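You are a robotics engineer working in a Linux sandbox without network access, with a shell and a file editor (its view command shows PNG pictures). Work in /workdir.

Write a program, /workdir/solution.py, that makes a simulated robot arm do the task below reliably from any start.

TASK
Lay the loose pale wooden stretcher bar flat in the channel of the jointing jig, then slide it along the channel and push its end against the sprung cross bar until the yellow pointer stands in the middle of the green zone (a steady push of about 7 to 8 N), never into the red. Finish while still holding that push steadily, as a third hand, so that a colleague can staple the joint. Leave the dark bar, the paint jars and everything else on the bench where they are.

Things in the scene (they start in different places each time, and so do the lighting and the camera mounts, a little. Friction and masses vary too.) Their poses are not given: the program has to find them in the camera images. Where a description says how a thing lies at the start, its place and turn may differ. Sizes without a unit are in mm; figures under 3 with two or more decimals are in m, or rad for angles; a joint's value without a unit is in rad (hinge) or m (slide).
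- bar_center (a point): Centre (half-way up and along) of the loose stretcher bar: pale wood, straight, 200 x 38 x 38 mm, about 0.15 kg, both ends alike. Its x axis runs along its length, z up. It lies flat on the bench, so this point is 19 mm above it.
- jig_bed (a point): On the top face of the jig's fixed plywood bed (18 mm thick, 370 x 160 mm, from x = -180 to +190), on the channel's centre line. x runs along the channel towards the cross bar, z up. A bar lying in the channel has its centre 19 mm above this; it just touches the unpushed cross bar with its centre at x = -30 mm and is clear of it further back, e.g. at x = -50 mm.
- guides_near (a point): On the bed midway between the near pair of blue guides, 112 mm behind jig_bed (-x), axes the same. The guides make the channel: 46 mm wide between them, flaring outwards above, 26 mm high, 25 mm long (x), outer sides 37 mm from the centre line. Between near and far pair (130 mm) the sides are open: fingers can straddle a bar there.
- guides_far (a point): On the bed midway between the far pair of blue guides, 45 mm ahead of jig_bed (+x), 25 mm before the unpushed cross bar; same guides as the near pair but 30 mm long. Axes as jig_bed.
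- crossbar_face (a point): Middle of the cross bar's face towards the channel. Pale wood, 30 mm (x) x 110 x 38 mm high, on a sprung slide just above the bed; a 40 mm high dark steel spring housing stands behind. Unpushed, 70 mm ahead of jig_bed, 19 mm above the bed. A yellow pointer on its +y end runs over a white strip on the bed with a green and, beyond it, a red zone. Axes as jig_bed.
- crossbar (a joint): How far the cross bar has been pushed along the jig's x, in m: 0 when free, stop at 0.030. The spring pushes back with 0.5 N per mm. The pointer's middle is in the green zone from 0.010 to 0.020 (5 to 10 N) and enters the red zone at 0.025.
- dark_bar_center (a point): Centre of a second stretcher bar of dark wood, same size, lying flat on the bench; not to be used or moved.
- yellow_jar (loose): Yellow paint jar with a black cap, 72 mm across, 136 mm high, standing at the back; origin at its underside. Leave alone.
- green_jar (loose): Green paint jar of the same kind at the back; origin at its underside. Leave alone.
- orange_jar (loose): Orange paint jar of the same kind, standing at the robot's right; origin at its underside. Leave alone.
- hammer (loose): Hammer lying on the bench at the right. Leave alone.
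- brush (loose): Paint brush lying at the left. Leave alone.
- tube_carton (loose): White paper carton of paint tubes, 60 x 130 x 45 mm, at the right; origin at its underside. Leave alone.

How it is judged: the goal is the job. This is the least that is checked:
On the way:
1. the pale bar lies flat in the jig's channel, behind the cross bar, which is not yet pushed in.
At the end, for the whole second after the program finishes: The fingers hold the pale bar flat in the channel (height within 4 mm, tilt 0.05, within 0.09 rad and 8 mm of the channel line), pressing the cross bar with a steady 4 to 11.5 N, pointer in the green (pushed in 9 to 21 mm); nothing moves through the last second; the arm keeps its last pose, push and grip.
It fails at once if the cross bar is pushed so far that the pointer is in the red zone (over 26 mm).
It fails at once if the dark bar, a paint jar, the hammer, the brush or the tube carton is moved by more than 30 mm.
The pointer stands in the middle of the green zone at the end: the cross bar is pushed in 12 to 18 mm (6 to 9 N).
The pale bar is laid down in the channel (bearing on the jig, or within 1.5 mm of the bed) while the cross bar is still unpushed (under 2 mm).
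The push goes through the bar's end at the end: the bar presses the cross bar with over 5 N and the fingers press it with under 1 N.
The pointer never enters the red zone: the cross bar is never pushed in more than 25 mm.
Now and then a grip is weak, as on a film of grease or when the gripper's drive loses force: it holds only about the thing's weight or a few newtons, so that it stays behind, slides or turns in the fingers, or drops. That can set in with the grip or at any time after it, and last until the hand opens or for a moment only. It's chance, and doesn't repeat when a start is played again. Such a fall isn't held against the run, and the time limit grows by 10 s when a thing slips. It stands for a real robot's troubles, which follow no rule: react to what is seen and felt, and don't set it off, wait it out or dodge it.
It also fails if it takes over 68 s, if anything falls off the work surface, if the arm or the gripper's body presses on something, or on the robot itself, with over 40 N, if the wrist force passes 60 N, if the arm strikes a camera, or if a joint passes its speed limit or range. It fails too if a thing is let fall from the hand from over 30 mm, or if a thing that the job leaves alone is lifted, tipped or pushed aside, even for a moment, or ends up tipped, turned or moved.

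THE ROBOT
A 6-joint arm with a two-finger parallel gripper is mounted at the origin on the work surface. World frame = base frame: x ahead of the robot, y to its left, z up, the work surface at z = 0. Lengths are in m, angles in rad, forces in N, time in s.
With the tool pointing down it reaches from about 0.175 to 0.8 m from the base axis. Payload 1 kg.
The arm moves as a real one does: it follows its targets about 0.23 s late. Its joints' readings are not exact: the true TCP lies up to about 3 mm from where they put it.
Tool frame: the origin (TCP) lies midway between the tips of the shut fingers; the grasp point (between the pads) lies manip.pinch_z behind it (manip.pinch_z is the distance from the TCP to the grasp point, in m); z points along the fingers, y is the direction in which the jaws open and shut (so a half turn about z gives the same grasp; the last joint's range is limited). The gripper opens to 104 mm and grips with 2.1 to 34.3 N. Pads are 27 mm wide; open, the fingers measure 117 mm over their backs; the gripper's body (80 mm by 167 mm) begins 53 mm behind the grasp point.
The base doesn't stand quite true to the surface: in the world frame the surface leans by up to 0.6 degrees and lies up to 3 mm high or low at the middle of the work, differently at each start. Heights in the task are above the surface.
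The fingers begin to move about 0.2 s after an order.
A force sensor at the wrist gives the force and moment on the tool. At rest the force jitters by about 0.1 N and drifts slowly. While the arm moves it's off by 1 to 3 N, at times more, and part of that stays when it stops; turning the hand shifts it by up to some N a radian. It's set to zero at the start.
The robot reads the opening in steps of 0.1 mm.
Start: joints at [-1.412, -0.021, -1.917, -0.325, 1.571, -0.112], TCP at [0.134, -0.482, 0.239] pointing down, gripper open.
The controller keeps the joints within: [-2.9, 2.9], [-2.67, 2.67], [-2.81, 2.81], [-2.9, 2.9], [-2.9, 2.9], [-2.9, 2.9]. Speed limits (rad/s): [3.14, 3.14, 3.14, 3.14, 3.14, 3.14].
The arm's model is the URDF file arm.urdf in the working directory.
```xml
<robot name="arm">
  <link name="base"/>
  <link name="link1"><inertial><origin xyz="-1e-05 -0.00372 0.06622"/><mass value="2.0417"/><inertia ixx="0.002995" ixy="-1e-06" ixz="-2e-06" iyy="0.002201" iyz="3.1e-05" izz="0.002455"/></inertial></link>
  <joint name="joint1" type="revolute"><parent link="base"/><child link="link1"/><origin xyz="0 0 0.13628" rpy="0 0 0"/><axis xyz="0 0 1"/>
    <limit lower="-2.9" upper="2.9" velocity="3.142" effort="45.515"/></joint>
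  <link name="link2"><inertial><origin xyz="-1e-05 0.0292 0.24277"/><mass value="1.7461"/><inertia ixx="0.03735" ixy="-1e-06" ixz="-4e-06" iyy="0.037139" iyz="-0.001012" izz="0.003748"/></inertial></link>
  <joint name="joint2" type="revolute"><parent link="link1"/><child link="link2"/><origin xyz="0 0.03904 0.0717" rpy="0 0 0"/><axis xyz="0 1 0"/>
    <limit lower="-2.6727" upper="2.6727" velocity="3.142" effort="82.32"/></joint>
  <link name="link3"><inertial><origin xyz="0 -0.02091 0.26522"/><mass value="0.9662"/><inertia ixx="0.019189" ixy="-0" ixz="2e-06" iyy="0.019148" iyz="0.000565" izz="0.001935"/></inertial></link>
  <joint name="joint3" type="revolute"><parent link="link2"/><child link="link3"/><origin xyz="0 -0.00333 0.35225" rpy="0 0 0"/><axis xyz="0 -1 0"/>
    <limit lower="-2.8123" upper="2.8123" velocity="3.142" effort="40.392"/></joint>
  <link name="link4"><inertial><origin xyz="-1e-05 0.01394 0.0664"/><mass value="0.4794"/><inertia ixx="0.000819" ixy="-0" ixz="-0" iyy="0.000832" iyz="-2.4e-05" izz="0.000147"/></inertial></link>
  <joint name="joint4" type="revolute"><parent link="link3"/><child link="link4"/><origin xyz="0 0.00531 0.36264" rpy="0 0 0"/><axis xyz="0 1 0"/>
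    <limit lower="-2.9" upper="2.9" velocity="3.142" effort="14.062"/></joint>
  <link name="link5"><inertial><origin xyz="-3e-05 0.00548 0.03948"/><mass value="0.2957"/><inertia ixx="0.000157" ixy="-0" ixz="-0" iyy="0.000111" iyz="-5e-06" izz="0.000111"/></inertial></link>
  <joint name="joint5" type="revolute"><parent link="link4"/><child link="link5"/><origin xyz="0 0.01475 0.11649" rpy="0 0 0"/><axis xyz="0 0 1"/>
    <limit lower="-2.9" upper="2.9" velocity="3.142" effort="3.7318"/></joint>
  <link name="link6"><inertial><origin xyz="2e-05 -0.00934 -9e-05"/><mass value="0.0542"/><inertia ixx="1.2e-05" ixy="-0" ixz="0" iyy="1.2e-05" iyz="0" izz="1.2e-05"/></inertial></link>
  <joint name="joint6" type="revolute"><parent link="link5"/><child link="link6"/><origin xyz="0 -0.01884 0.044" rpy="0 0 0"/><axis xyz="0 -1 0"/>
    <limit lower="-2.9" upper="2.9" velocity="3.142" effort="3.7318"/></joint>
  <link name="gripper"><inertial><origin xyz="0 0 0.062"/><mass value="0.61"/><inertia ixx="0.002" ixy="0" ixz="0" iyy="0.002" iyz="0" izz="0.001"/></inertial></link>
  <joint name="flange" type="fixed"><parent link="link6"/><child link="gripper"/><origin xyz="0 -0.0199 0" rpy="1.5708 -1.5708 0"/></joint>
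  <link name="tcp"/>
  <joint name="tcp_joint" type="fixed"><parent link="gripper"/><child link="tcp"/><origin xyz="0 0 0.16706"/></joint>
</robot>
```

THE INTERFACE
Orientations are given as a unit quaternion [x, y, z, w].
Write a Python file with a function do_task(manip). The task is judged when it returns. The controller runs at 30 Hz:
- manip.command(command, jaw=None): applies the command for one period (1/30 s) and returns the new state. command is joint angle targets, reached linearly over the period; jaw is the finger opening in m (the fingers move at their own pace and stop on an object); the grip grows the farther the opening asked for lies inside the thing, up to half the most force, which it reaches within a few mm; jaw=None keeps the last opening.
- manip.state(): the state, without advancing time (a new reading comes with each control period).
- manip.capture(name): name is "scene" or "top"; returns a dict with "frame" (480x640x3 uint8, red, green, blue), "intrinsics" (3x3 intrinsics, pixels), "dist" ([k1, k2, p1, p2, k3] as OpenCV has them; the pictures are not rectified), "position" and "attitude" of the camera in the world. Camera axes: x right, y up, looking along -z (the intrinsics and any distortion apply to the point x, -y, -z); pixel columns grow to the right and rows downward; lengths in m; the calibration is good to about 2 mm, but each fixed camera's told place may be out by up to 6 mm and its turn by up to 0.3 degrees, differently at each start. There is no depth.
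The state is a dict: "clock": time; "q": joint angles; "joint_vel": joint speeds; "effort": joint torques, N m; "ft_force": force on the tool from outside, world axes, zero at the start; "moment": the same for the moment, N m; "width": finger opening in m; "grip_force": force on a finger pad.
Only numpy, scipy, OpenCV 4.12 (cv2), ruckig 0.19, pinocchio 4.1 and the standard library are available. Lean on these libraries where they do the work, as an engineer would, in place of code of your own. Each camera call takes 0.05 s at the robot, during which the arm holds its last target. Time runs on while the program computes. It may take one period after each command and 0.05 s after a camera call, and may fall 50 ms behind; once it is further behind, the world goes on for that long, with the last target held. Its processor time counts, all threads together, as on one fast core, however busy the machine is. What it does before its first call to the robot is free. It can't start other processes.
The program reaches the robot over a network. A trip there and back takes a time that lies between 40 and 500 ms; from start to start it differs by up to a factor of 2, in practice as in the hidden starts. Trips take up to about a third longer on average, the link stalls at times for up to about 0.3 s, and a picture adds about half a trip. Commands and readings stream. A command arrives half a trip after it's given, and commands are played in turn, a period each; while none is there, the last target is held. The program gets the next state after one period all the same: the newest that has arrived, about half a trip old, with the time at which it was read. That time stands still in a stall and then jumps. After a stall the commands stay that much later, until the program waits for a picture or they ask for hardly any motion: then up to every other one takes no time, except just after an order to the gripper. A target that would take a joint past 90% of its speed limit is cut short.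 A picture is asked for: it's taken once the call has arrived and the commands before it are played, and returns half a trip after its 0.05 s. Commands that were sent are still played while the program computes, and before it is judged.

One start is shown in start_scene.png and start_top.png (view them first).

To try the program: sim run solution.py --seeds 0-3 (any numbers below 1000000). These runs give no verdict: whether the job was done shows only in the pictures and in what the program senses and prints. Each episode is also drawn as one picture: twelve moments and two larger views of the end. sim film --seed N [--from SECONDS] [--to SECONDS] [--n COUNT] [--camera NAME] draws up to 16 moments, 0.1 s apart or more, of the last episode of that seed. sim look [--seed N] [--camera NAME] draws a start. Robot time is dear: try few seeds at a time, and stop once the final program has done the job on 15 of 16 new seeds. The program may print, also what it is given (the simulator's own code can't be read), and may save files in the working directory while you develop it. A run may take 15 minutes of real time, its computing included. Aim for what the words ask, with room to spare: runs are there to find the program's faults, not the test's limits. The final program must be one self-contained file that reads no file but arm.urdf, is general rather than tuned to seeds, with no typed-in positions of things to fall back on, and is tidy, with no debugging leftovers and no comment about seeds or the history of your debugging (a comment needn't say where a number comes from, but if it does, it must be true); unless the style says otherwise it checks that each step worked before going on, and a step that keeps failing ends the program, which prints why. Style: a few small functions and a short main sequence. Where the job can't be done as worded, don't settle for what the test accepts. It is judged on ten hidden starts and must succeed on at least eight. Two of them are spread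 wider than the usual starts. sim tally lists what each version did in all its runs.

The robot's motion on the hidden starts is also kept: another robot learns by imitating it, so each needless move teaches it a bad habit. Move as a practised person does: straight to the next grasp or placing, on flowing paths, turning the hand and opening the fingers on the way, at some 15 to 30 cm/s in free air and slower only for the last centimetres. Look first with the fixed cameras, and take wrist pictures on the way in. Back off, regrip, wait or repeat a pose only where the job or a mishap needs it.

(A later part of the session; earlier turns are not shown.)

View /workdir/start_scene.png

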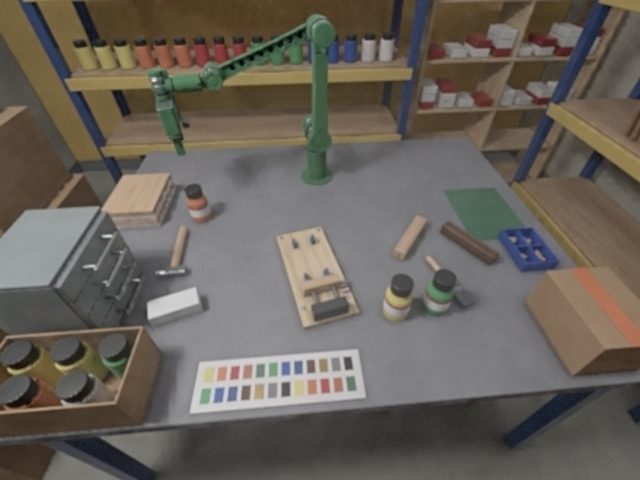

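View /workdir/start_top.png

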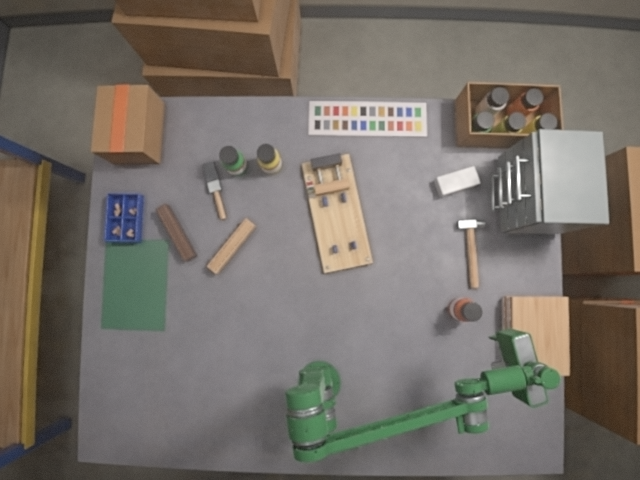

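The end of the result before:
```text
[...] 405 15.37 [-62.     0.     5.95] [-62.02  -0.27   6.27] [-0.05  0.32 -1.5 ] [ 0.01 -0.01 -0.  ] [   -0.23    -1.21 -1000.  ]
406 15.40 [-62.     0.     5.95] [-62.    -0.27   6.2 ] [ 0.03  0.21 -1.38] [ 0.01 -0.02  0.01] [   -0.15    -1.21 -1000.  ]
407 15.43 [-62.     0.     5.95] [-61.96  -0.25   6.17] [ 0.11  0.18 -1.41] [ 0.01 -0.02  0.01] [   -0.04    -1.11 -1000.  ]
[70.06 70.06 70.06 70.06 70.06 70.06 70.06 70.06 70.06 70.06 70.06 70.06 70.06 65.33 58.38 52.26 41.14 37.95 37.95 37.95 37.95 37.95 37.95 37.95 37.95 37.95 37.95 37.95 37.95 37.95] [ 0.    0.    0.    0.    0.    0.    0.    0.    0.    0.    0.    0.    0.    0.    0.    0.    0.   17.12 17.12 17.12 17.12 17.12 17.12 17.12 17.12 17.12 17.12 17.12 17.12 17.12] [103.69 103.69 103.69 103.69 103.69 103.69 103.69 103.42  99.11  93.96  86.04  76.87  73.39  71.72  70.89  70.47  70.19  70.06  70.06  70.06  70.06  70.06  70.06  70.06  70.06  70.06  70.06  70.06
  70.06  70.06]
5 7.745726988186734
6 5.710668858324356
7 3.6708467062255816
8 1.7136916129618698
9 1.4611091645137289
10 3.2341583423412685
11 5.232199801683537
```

```bash
cd /workdir; cat > solution.py <<'E'
"""Lay the pale stretcher bar in the jointing jig and hold it against the sprung cross bar.

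A pose is an array [x, y, z, yaw] in the world frame. Units are m, rad, N and s.
"""
from itertools import product

import cv2
import numpy as np
import pinocchio as pin
import ruckig
from scipy.interpolate import BSpline
from scipy.ndimage import map_coordinates
from scipy.optimize import least_squares
from scipy.spatial.transform import Rotation

cv2.setNumThreads(1)

# The things, each in its own frame.
BAR = np.array([0.200, 0.038, 0.038])
BAR_BOX = (-BAR / 2, BAR / 2)
BED_BOX = ((-0.180, -0.080, -0.018), (0.190, 0.080, 0.0))
BED_HEIGHT = 0.018
JAR_HEIGHT = 0.136
LAY_X, TOUCH_X = -0.050, -0.030     # the bar's centre when laid down, and at the cross bar
SPRING = 500.0                      # N/m
DEPTH = 0.015                       # middle of the green zone

# The robot.
DT = 1 / 30
SPEED = 0.28
JAW_OPEN, JAW_SHUT = 0.064, 0.025
TIP_HEIGHT = 0.012                  # finger tips above the underside of the held bar
WRIST_LEVER = 0.18                  # force sensor to held bar
GIVE_BACK, GIVE_DOWN = 0.25e-3, 0.2e-3   # how far the hand yields per N of push
UP = np.array([0.0, 0.0, 1.0, 0.0])

# The part of the bench that is searched, as a grid.
CELL = 0.004
MAP_X, MAP_Y = np.arange(0.10, 0.88, CELL), np.arange(-0.60, 0.70, CELL)


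class Mishap(Exception):
    """A step did not work; it can be tried again."""


class Failure(Exception):
    """The job cannot go on."""


def axes(yaw):
    c, s = np.cos(yaw), np.sin(yaw)
    return np.array([[c, -s, 0.0], [s, c, 0.0], [0.0, 0.0, 1.0]])


def to_world(pose, points):
    return np.asarray(points) @ axes(pose[3]).T + pose[:3]


def to_local(pose, points):
    return (np.asarray(points) - pose[:3]) @ axes(pose[3])


def shifted(pose, x=0.0, y=0.0, z=0.0):
    return np.r_[to_world(pose, [x, y, z]), pose[3]]


# ---------------------------------------------------------------- seeing

class View:
    """One picture, white-balanced on the bench, with its camera."""

    def __init__(self, shot, error=np.zeros(6)):
        self.shot, self.error = shot, error
        rgb = shot["frame"].astype(np.float32)
        self.rgb = rgb / np.median(self.plan(rgb, 0.0, step=4), axis=(0, 1))
        red, green, blue = cv2.split(self.rgb)
        self.hue = (red - blue) / (red + blue + 0.1)    # any wood, in light or shade
        self.pale = (red + green) / 2 - blue            # pale wood

    def project(self, points, error=None):
        """Pixels of world points; error is the mount's shift and turn."""
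        error = self.error if error is None else error
        turn = Rotation.from_rotvec(error[3:]) * Rotation.from_quat(self.shot["attitude"])
        local = (points - self.shot["position"] - error[:3]) @ turn.as_matrix() * [1, -1, -1]
        pixels, _ = cv2.projectPoints(local.reshape(-1, 3), np.zeros(3), np.zeros(3),
                                      self.shot["intrinsics"], self.shot["dist"])
        return pixels.reshape(*local.shape[:-1], 2)

    def plan(self, image, z, step=1):
        """The image on the bench grid, for things at height z."""
        x, y = np.meshgrid(MAP_X[::step], MAP_Y[::step], indexing="ij")
        return self.sample(image, np.dstack([x, y, np.full_like(x, z)]))

    def sample(self, image, points):
        return cv2.remap(image, self.project(points).astype(np.float32), None, cv2.INTER_LINEAR)


def find_rectangle(mask, length, width):
    """Score (0..1) and (x, y, yaw) of the best rectangle of this size in a plan mask."""
    rim = 4 * CELL
    n = int((np.hypot(length, width) / 2 + rim) / CELL) + 1
    x, y = np.mgrid[-n:n + 1, -n:n + 1] * CELL
    found = []
    for yaw in np.radians(np.arange(-90, 90, 5)):
        c, s = np.cos(yaw), np.sin(yaw)
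        out = np.maximum(abs(x * c + y * s) - length / 2, abs(y * c - x * s) - width / 2)
        inside, around = out < 0, (out > CELL) & (out < rim)
        kernel = np.float32(inside / inside.sum() - around / around.sum())
        score = cv2.filter2D(mask, -1, kernel, borderType=cv2.BORDER_CONSTANT)
        i, j = np.unravel_index(score.argmax(), score.shape)
        found.append((score[i, j], (MAP_X[i], MAP_Y[j], yaw)))
    return max(found)


def outline(view, pose, box, reach):
    """Where a wooden box meets the bench in a view: rows of (box point, pixel, normal)."""
    corners = np.array(list(product(*zip(*box))))
    pixels = view.project(to_world(pose, corners))
    hull = cv2.convexHull(pixels.astype(np.float32), returnPoints=False).ravel()
    steps = np.arange(-reach, reach + 0.01, 0.25)
    rows = [np.zeros((0, 7))]
    for a, b in zip(hull, np.roll(hull, -1)):
        side = pixels[b] - pixels[a]
        length = np.linalg.norm(side)
        if length < 6:
            continue
        t = np.arange(2.5, length - 2, 1.5)[:, None] / length
        normal = np.array([side[1], -side[0]]) / length
        on_side = pixels[a] + t * side
        across = on_side[:, None] + steps[:, None] * normal
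        hue = map_coordinates(view.hue, [across[..., 1], across[..., 0]], order=1)
        inner, outer = hue[:, :4].mean(1), hue[:, -4:].mean(1)
        share = np.clip((hue - outer[:, None]) / np.maximum(inner - outer, 0.01)[:, None], 0, 1)
        edge = on_side + (share.mean(1, keepdims=True) - 0.5) * (2 * reach + 0.25) * normal
        clean = (inner > 0.06) & (inner < 0.25) & (abs(outer) < 0.03)
        rows.append(np.c_[corners[a] + t * (corners[b] - corners[a]), edge,
                          np.tile(normal, (len(t), 1))][clean])
    return np.vstack(rows)


def misfit(view, pose, edges, error=None):
    pixels = view.project(to_world(pose, edges[:, :3]), error)
    return ((pixels - edges[:, 3:5]) * edges[:, 5:]).sum(1)


def trace(view, guess, box):
    """Follow a box's outline from a rough pose; returns its pose in this view and the edges."""
    pose, scale = guess, np.array([0.01, 0.01, 0.0, 0.05])
    for reach in (7, 4.5, 4.5):
        edges = outline(view, pose, box, reach)
        if len(edges) < 20:
            return guess, edges[:0]
        fit = least_squares(lambda v: np.r_[misfit(view, guess + v * scale, edges), 0.3 * v],
                            np.zeros(4), loss="soft_l1", f_scale=0.5, ftol=1e-3)
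        pose = guess + fit.x * scale
    return pose, edges


def reconcile(views, guesses, boxes):
    """Fit the boxes' poses, the bench's lean and both mounts' errors to all outlines at once."""
    traced = [[trace(views[0], g, box) for g, box in zip(guesses, boxes)]]
    traced.append([trace(views[1], pose, box) for (pose, _), box in zip(traced[0], boxes)])
    if any(len(edges) == 0 for _, edges in traced[0]):
        raise Failure("the outline of the jig or of the pale bar is not clear")
    starts = np.array([pose for pose, _ in traced[0]])
    mount_spread = np.r_[[0.003] * 3, [0.0022] * 3]

    def unpack(v):
        errors, swell, bench = v[:12].reshape(2, 6) * mount_spread, v[12:14], v[14:17]
        poses = starts + np.insert(v[17:].reshape(-1, 3) * [0.03, 0.03, 0.1], 2, 0.0, axis=1)
        poses[:, 2] += 0.0017 * bench[0] + 0.005 * (poses[:, :2] - starts[:, :2].mean(0)) @ bench[1:]
        return errors, swell, poses

    def residuals(v):
        errors, swell, poses = unpack(v)
        return np.concatenate([v] + [
            (misfit(view, pose, edges, error) + blur) / 1.2
            for view, error, blur, seen in zip(views, errors, swell, traced)
            for pose, (_, edges) in zip(poses, seen) if len(edges)])

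    errors, _, poses = unpack(least_squares(residuals, np.zeros(17 + 3 * len(boxes)), ftol=1e-4).x)
    for view, error in zip(views, errors):
        view.error = error
    return poses


def rough_jig(top):
    wood = np.clip((top.plan(top.pale, BED_HEIGHT) - 0.08) / 0.1, 0, 1)
    score, (x, y, yaw) = find_rectangle(wood, 0.370, 0.160)
    if score < 0.45:
        raise Failure("the jig was not found")
    ends = [np.array([x, y, BED_HEIGHT, turn]) for turn in (yaw, yaw + np.pi)]
    housing = np.mgrid[0.155:0.18:5j, -0.03:0.03:9j, 0.04:0.04:1j].reshape(3, 5, 9).transpose(1, 2, 0)
    return shifted(min(ends, key=lambda p: top.sample(top.hue, to_world(p, housing)).mean()), -0.005)


def rough_bar(top, jig):
    """The bar on the bench: as pale as the jig's bed, and of the right size."""
    pale = top.plan(top.pale, 0.03)
    x, y, _ = to_local(jig, np.dstack([*np.meshgrid(MAP_X, MAP_Y, indexing="ij"), 0 * pale])).T
    on_jig = ((abs(x - 0.005) < 0.185) & (abs(y) < 0.08)).T
    mask = np.clip((pale / np.median(pale[on_jig]) - 0.45) / 0.3, 0, 1) * ~on_jig
    score, (x, y, yaw) = find_rectangle(mask, *BAR[:2])
    return score, np.array([x, y, BAR[2] / 2, yaw])


def find_jars(top):
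    """Bench points covered by the yellow and green jars."""
    red, green, blue = cv2.split(top.plan(top.rgb, 0.08))
    coloured = (green > 1.12 * np.maximum(red, blue)) | ((green > 1.45 * blue) & (green > 0.85 * red))
    _, labels, stats, _ = cv2.connectedComponentsWithStats(coloured.astype(np.uint8))
    small = (stats[:, 2:4].max(1) * CELL < 0.18) & (stats[:, 4] > 25)
    i, j = np.nonzero(small[labels])
    return np.c_[MAP_X[i], MAP_Y[j], np.zeros(len(i))]


class Bench:
    """What the fixed cameras show before anything is touched."""

    def __init__(self, manip):
        self.manip = manip
        self.views = [View(shot) for shot in [manip.capture("top"), manip.capture("scene")]]
        jig = rough_jig(self.views[0])
        score, bar = rough_bar(self.views[0], jig)
        if score < 0.7:
            raise Failure("the pale bar was not found")
        self.jig, self.bar = reconcile(self.views, (jig, bar), (BED_BOX, BAR_BOX))
        self.jars = find_jars(self.views[0])

    def look(self, name):
        return View(self.manip.capture(name), self.views[name == "scene"].error)


def find_again(bench):
    top, scene = bench.look("top"), bench.look("scene")
    score, bar = rough_bar(top, bench.jig)
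    if score < 0.75:
        raise Failure("the pale bar was not found again")
    return trace(top, bar, BAR_BOX)[0]


# ---------------------------------------------------------------- moving

class Arm:
    """The arm, with its tool pointing down, commanded in poses of the finger tips."""

    def __init__(self, manip):
        self.manip = manip
        self.model = pin.buildModelFromUrdf("arm.urdf")
        self.data, self.tcp = self.model.createData(), self.model.getFrameId("tcp")
        self.state = manip.state()
        self.q = np.array(self.state["q"])
        self.pose = self.measured()
        self.jaw = JAW_OPEN
        self.felt = []      # per period: measured position, force, moment

    def frame(self, q):
        pin.framesForwardKinematics(self.model, self.data, np.asarray(q))
        return self.data.oMf[self.tcp]

    def measured(self):
        tool = self.frame(self.state["q"])
        return np.r_[tool.translation, np.arctan2(tool.rotation[1, 0], tool.rotation[0, 0])]

    def step(self, pose):
        goal = pin.SE3(axes(pose[3]) * [1, -1, -1], np.array(pose[:3]))
        q = self.q
        for _ in range(4):
            error = pin.log(self.frame(q).actInv(goal)).vector
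            q = q + np.linalg.solve(pin.computeFrameJacobian(self.model, self.data, q, self.tcp), error)
        if abs(q - self.q).max() > 0.1 or (abs(q) > self.model.upperPositionLimit - 0.01).any():
            raise Failure("the way leads out of the arm's reach")
        self.q, self.pose = q, pose
        self.state = self.manip.command(q, self.jaw)
        self.felt.append([self.measured()[:3], self.state["ft_force"], self.state["moment"]])

    def wait(self, seconds):
        for _ in range(round(seconds / DT)):
            self.step(self.pose)

    def load(self, yaw, periods):
        """Recent force on the tool along a heading's axes, and its level part told by the moment."""
        _, force, moment = np.median(self.felt[-periods:], axis=0) @ axes(yaw)
        return np.r_[force, -moment[1] / WRIST_LEVER, moment[0] / WRIST_LEVER]

    def holds_bar(self):
        return abs(self.state["width"] - BAR[1]) < 0.004

    def follow(self, path, speed=SPEED, end_speed=0.0, carrying=False):
        """Run along a path, braking if the carried bar is lost."""
        along = np.r_[0, np.cumsum(np.linalg.norm(np.diff(path, axis=0) * [1, 1, 1, 0.18], axis=1))]
        timer, order, now = ruckig.Ruckig(1, DT), ruckig.InputParameter(1), ruckig.OutputParameter(1)
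        order.target_position, order.target_velocity = [along[-1]], [end_speed]
        order.max_velocity, order.max_acceleration, order.max_jerk = [speed], [0.55], [2.5]
        result, lost = ruckig.Result.Working, False
        while result == ruckig.Result.Working:
            result = timer.update(order, now)
            now.pass_to_input(order)
            self.step(np.array([np.interp(now.new_position[0], along, c) for c in path.T]))
            if carrying and not lost and not self.holds_bar():
                lost = True
                order.control_interface, order.target_velocity = ruckig.ControlInterface.Velocity, [0.0]
                order.max_acceleration, order.max_jerk = [1.0], [8.0]
        if lost:
            raise Mishap("the bar slipped out of the fingers")


def curve(*poses):
    """A smooth path from the first pose to the last that rounds the ones between."""
    degree = min(2, len(poses) - 1)
    knots = np.r_[[0] * degree, np.linspace(0, 1, len(poses) - degree + 1), [1] * degree]
    return BSpline(knots, np.array(poses), degree)(np.linspace(0, 1, 300))


def at_height(pose, z):
    return np.r_[pose[:2], z, pose[3]]


def hand_yaw(pose, *near):
    """Of the two yaws that grip a bar alike, the one nearest those given that the wrist allows."""
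    bearing = np.arctan2(pose[1], pose[0])
    allowed = [yaw for yaw in pose[3] + np.pi * np.arange(-2, 3) if abs(bearing - yaw) < 2.6]
    return min(allowed, key=lambda yaw: sum(abs(yaw - other) for other in near))


def clears_jars(path, jars):
    for pose in path[::4]:
        x, y, _ = abs(to_local(pose, jars)).T
        gaps = np.hypot(np.maximum(x - BAR[0] / 2, 0), np.maximum(y - BAR[1] / 2, 0))
        aside = np.linalg.norm((pose - path[0]) * [1, 1, 0, 0.1]) > 0.003
        if aside and pose[2] - TIP_HEIGHT < JAR_HEIGHT + 0.02 and (gaps < 0.04).any():
            return False
    return True


# ---------------------------------------------------------------- the job

def set_jaw(arm, opening):
    """Open or shut the fingers and wait until they have come to rest."""
    arm.jaw = opening
    for _ in range(round(1.5 / DT)):
        arm.step(arm.pose)
        if opening == JAW_SHUT and arm.state["grip_force"] > 10:
            return
        if abs(arm.state["width"] - opening) < 0.004:
            return


def grip(arm):
    set_jaw(arm, JAW_SHUT)
    arm.wait(2 * DT)
    if not arm.holds_bar() or arm.state["grip_force"] < 10:
        raise Mishap("the fingers have no firm grip on the bar")


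def pick(arm, bar, jig):
    grasp = shifted(bar, z=TIP_HEIGHT - BAR[2] / 2)
    grasp[3] = hand_yaw(bar, arm.pose[3], hand_yaw(jig, 0.0), hand_yaw(jig, 0.0))
    arm.follow(curve(arm.pose, at_height(grasp, 0.19), grasp, grasp))
    arm.wait(0.1)
    grip(arm)


def carry(arm, bench):
    """Arch over to the channel, no higher than the jars demand, and arrive sinking slowly."""
    start, goal = arm.pose, shifted(bench.jig, LAY_X, z=TIP_HEIGHT + 0.04)
    goal[3] = hand_yaw(goal, start[3])
    for z in (0.12, 0.15, 0.18, 0.21):
        path = curve(start, start, at_height(start, z), at_height(goal, z), goal)
        if clears_jars(path, bench.jars):
            break
    arm.follow(path, end_speed=0.045, carrying=True)


def yielding(force):
    """Sideways step, in one period, away from a guide that presses with this force."""
    return np.sign(force) * np.clip(abs(force) - 0.6, 0, 4) * 0.002 * DT


def lower(arm, jig):
    """Sink between the guides until the bed bears the bar; returns the lean-free resting pose."""
    floor, side, pressed, free = jig[2] + TIP_HEIGHT, axes(jig[3])[:, 1], 0, None
    for _ in range(round(6 / DT)):
        if not arm.holds_bar():
            raise Mishap("the bar slipped out of the fingers")
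        height, ordered = arm.measured()[2] - floor, arm.pose[2] - floor
        if free is None or height > 0.028:
            free = arm.load(jig[3], 7)
        _, _, support, _, sideways = arm.load(jig[3], 3) - free
        pressed = pressed + 1 if support > (2.5 if height < 0.008 else 8.0) else 0
        if pressed >= 5 and height < 0.008:
            return at_height(arm.pose, arm.measured()[2] + 0.0006)
        if pressed > 1 / DT or height < -0.008:
            break
        speed = 0.0 if pressed else np.interp(ordered, [0.004, 0.035], [0.009, 0.045])
        arm.step(arm.pose + np.r_[side * yielding(sideways), 0] - UP * speed * DT)
    raise Mishap("the bar did not come to rest on the bed")


def touch_point(travel, force):
    """Where the spring sets in: the knee of a level-then-rising line fitted to the force."""
    knees = np.arange(travel[0] - 0.003, travel[-1] + 0.001, 0.0002)
    rest = force - SPRING * np.maximum(travel - knees[:, None], 0)
    return knees[rest.var(axis=1).argmin()]


def push(arm, jig, rest):
    """Slide the bar up to the cross bar and on into the spring; returns the hand's x at the touch."""
    arm.follow(curve(arm.pose, rest), speed=0.03)
    ahead, side = axes(jig[3]).T[:2]
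    x = to_local(jig, rest[:3])[0]
    log, free, knee, speed = [], None, np.inf, 0.0
    for count in range(round(6 / DT)):
        if count == 9:
            free = arm.load(jig[3], 3)
        resist = sideways = 0.0
        if count >= 9:
            log.append((to_local(jig, arm.felt[-1][0])[0], -arm.felt[-1][1] @ ahead))
            travel, force = np.array(log).T
            knee = touch_point(travel, force)
            resist = SPRING * np.clip(x - knee, 0, DEPTH) * (travel[-1] - knee > 0.002)
            sideways = (arm.load(jig[3], 3) - free)[4]
        left = knee + DEPTH * (1 + SPRING * GIVE_BACK) - x
        if left < 0.0002:
            return knee
        speed = min(speed + 0.08 * DT, 0.02, 2.0 * left + 0.002)
        x += speed * DT
        rest = rest + np.r_[ahead * speed * DT + side * yielding(sideways) / 3, 0]
        arm.step(rest + UP * GIVE_DOWN * resist)
    raise Mishap("no end")


def withdraw(arm):
    """Let go and draw the hand back towards the base, out of the cameras' way."""
    set_jaw(arm, JAW_OPEN)
    here = arm.pose
    back = np.r_[0.24 * here[:2] / np.linalg.norm(here[:2]), 0.20, here[3]]
    arm.follow(curve(here, here, at_height(here, 0.19), back))


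def do_task(manip):
    try:
        arm, bench = Arm(manip), Bench(manip)
        bar = bench.bar
        print(bench.jig, bar)
        for _ in range(4):
            try:
                pick(arm, bar, bench.jig)
                carry(arm, bench)
                rest = lower(arm, bench.jig)
                print("rest", to_local(bench.jig, rest[:3]) * 1e3)
                knee = push(arm, bench.jig, rest)
                arm.wait(0.7)
                print("knee", knee * 1e3, "depth", (to_local(bench.jig, arm.felt[-1][0])[0] - knee) * 1e3)
                bench.look("top"), bench.look("scene")
                return
            except Mishap as why:
                print(f"{why}: looking for it again")
                withdraw(arm)
                bar = find_again(bench)
        raise Failure("the bar could not be placed")
    except Failure as why:
        print(f"Stopped: {why}.")
E
cat > tv.py <<'E'
from solution import *
import pickle,time
np.set_printoptions(precision=1,suppress=True,linewidth=200)
class M:
    def __init__(s,d):s.d=d
    def capture(s,n):return s.d[n]
ims=[]
for s in range(30):
    d=pickle.load(open(f'data/s{s}.pkl','rb'));t=time.process_time();b=Bench(M(d));t=time.process_time()-t
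    S=[1e3,1e3,1e3,57.3];top=b.views[0]
    start=shifted(b.bar,z=-.007);start[3]=hand_yaw(b.bar,-1.3,b.jig[3],b.jig[3]);goal=shifted(b.jig,LAY_X,z=.052);goal[3]=hand_yaw(goal,start[3])
    for z in (.12,.15,.18,.21,9):
        if clears_jars(curve(start,start,at_height(start,z),at_height(goal,z),goal),b.jars):break
    print(s,f'{t:.2f}',b.jig*S,b.bar*S,z,round(start[3],2),round(goal[3],2),[v.error*1e3 for v in b.views])
    im=np.clip(top.plan(top.rgb,.08)*110,0,255).astype('u1')[...,::-1].copy()
    for p in b.jars: im[round((p[0]-MAP_X[0])/CELL),round((p[1]-MAP_Y[0])/CELL)]=(255,0,255)
    ims.append(im[::-1,::-1])
cv2.imwrite('m.png',np.vstack([np.hstack(ims[i:i+5]) for i in range(0,30,5)]))
E
OMP_NUM_THREADS=1 OPENBLAS_NUM_THREADS=1 python3 tv.py
```

View /workdir/m.png

```text
0 0.44 [ 581.4 -157.4   18.2  -22.2] [533.  309.5  21.9  -6.7] 0.12 -0.12 -0.39 [array([-1.7, -0.2,  1.6, -0.6,  0.5,  1.2]), array([ 1.8,  0.2, -6.5, -1.4, -3.4, -1.3])]
1 0.37 [536.9 -12.2  16.6  20.5] [429.8 435.6  20.2   7.6] 0.12 0.13 0.36 [array([ 3.8, -2.9,  2. , -2. , -3.2,  0.6]), array([-4. ,  3. , -1.8,  0.1, -0.2, -1.9])]
2 0.36 [ 565.7 -169.1   14.3  -18.7] [508.4 336.1  21.4 -20.4] 0.12 -0.36 -0.33 [array([-2.9,  1.6, -0.4,  0.1,  1.2,  2.2]), array([ 3. , -1.6,  2.5, -1.9, -0.1, -1.5])]
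3 0.34 [ 553.4 -221.3   17.5    3.8] [575.  333.   20.2  70.9] 0.12 -1.9 0.07 [array([ 0.8,  1.4, -0.8,  0.8, -0.6,  1.6]), array([-0.8, -1.4, -0.3, -1.1,  1.4, -0.8])]
4 0.35 [565.1 -55.5  18.4 -19.3] [478.2 290.5  21.5  58.1] 0.12 1.01 -0.34 [array([ 1.8,  0.7,  1.8,  0.2, -1.9,  3.1]), array([-1.9, -0.7, -6.3, -1.5, -2.8, -2.7])]
5 0.39 [ 551.5 -160.4   15.9   -9.7] [424.2 260.5  20.6 -11.6] 0.12 -0.2 -0.17 [array([ 1.1, -0.7,  2. , -0.9, -1.7,  2.2]), array([-1.1,  0.7, -1.3, -1.1, -1. , -2.5])]
6 0.37 [ 520.9 -176.6   17.6   -5.6] [495.8 265.6  20.4 -22.4] 0.12 -0.39 -0.1 [array([ 0.9,  0.5, -1. ,  0.3, -0.6,  0.9]), array([-0.9, -0.5, -0.5, -1. ,  0.6, -0.6])]
7 0.35 [ 562.5 -180.    17.3  -12.5] [429.7 383.8  21.   72.2] 0.12 1.26 -0.22 [array([ 0.7,  0.8,  1.6,  0.5, -1.2, -0.1]), array([-0.8, -0.8, -3.7, -1.7, -1.3,  0.5])]
8 0.36 [ 573.1 -134.8   17.9   13. ] [524.6 190.8  19.7  83.2] 0.12 -1.69 0.23 [array([ 2.7,  0.5, -1.5,  0.4, -1.8,  1.4]), array([-2.8, -0.5,  0.6, -0.4,  0.5, -1. ])]
9 0.35 [ 514.8 -233.2   18.5   12.9] [437.2 312.5  21.9 -49.3] 0.12 -0.86 0.23 [array([-0.3,  0.7, -2.3,  0.7,  0.1,  2.7]), array([ 0.3, -0.7, -2.9, -0.6, -2. , -2.4])]
10 0.36 [ 532.1 -138.6   17.8  -16.1] [470.6 370.   21.5  43.4] 0.12 0.76 -0.28 [array([ 2.8,  1.4,  0.6,  0.9, -2.3,  1.7]), array([-2.9, -1.4, -4.2, -2. , -1.7, -1. ])]
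11 0.34 [ 496.1 -225.7   16.9  -21.4] [567.8 252.9  19.7 -76.2] 0.12 -1.33 -0.37 [array([ 1.4, -0.6,  0.5, -0.7, -1.2,  0.5]), array([-1.5,  0.7,  0.1,  0.9,  0.7, -0.8])]
12 0.33 [528.1  23.9  17.9 -15.1] [536.  432.8  19.   -4.2] 0.12 -0.07 -0.26 [array([ 0.2, -0.3, -2.2, -0.9, -0.1,  0.9]), array([-0.2,  0.4,  2.4,  0.8,  2.8, -1.1])]
13 0.31 [ 532.6 -170.7   18.   -10.9] [503.1 449.7  20.3  11.7] 0.12 0.2 -0.19 [array([-1.2, -0.1, -2.2, -0.6,  0.8,  1.1]), array([ 1.2,  0.1,  0.1, -0.1, -0.9, -1.2])]
14 0.33 [567.8 -28.8  17.9  16.6] [598.9 239.4  21.5 -66.6] 0.12 -1.16 0.29 [array([ 2.5, -0.5, -2.1, -0.8, -2. ,  2.2]), array([-2.6,  0.5, -1.7, -0.9, -0.8, -2.4])]
15 0.33 [ 559.2 -204.    17.   -20.9] [482.5  73.   19.8  79. ] 0.12 -1.76 -0.36 [array([ 1.7, -0.5,  1.5, -0.8, -1.9,  0.9]), array([-1.8,  0.5, -1.3, -0.5,  0.7, -1. ])]
16 0.33 [ 574.2 -227.    17.4   -7.1] [484.7 344.9  19.4 -52. ] 0.12 -0.91 -0.12 [array([ 1.1,  3.3, -1.1,  1.9, -1.4,  1.6]), array([-1.2, -3.5,  1.4, -0.8,  0.9,  0.1])]
17 0.34 [ 515.8 -165.3   17.1   -5.9] [444.5 221.4  20.6  28.7] 0.12 0.5 -0.1 [array([ 3.9, -1.7,  0.5, -1.4, -3.3,  1. ]), array([-4.1,  1.8, -1.6, -0.5,  0.2, -1.7])]
18 0.33 [582.4 -20.2  18.8 -19.5] [621.5 183.   19.7  10.3] 9 0.18 -0.34 [array([ 1.6,  0.3, -0.5,  0.1, -1.2, -0.2]), array([-1.7, -0.3, -1.9, -0.2,  0.9,  0.3])]
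19 0.32 [ 521.2 -190.6   17.6  -20. ] [492.   95.8  19.6  -4.9] 0.12 -0.09 -0.35 [array([-2.4, -0.9,  2.3, -1.2,  1. ,  0.4]), array([ 2.4,  0.9, -2.7,  0.5, -0.6, -0.9])]
20 0.33 [ 564.2 -239.7   19.1    0.9] [408.2 163.2  18.7  75.2] 0.12 -1.83 0.02 [array([ 1. ,  1. , -0.4,  0.9, -0.6,  0.4]), array([-1.1, -1.1, -1. ,  0.6,  0.6,  0.2])]
21 0.34 [580.6 -57.6  18.6 -18.9] [579.3 231.4  21.7 -55.6] 0.12 -0.97 -0.33 [array([ 0.4, -1.5, -1.6, -1.7, -0.5,  2.6]), array([-0.5,  1.6, -3.6, -0.5, -2.5, -3.3])]
22 0.35 [ 440.8 -284.3   19.5    6.8] [569.  292.6  20.8  35.7] 9 0.62 0.12 [array([ 3. ,  2.3, -2.6,  1.6, -2.1,  1.2]), array([-3.1, -2.3, -2.5, -1. , -2.2,  0. ])]
23 0.34 [548.7 -99.1  18.3 -17.9] [546.5 252.4  21.4 -38.7] 0.12 -0.68 -0.31 [array([ 0.8,  1.8, -2.9,  0.8, -0.3,  1.8]), array([-0.8, -1.9, -1.3, -1.3, -0.4, -0.9])]
24 0.36 [ 494.5 -246.5   17.     0.5] [469.6 294.6  19.7  19.6] 0.12 0.34 0.01 [array([ 1.9, -1.4,  2.6, -1.5, -2. , -0.2]), array([-2. ,  1.5, -2.2,  0.7,  0.7, -0.4])]
25 0.37 [ 548.1 -260.    18.4   -6. ] [372.6 369.   18.2  65.6] 0.12 1.14 -0.1 [array([ 2.7, -0.4,  1.6, -0.3, -2.2, -0.6]), array([-2.8,  0.4, -0.9,  1. ,  0.5,  0.5])]
26 0.38 [ 586.1 -117.9   17.7    9.6] [613.4 151.6  20.6  76. ] 9 -1.82 0.17 [array([ 4.2,  1. , -0.4,  0.4, -3.2,  2.3]), array([-4.4, -1. , -1.7, -1.2,  0.7, -1.6])]
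27 0.36 [579.5 -58.5  18.   -8.1] [390.5 296.8  20.2   2.5] 0.12 0.04 -0.14 [array([ 1.8,  1.7, -1.1,  0.8, -1.6,  1.4]), array([-1.8, -1.8, -0.9, -1.5,  0.7, -0.4])]
28 0.32 [554.3  41.4  17.6 -21.5] [495.5 310.3  21.  -32.2] 0.12 -0.56 -0.38 [array([ 2.4, -0.2, -1.8, -1. , -1.9,  0.8]), array([-2.5,  0.2, -0.8, -0.6,  0.7, -0.9])]
29 0.33 [ 553.5 -100.4   18.1  -10.8] [434.2 441.5  18.2 -19.4] 0.12 -0.34 -0.19 [array([ 2.1, -1.4,  2.3, -0.3, -1.6, -1.7]), array([-2.2,  1.4, -1.3,  0.8,  1.6,  1.1])]
```

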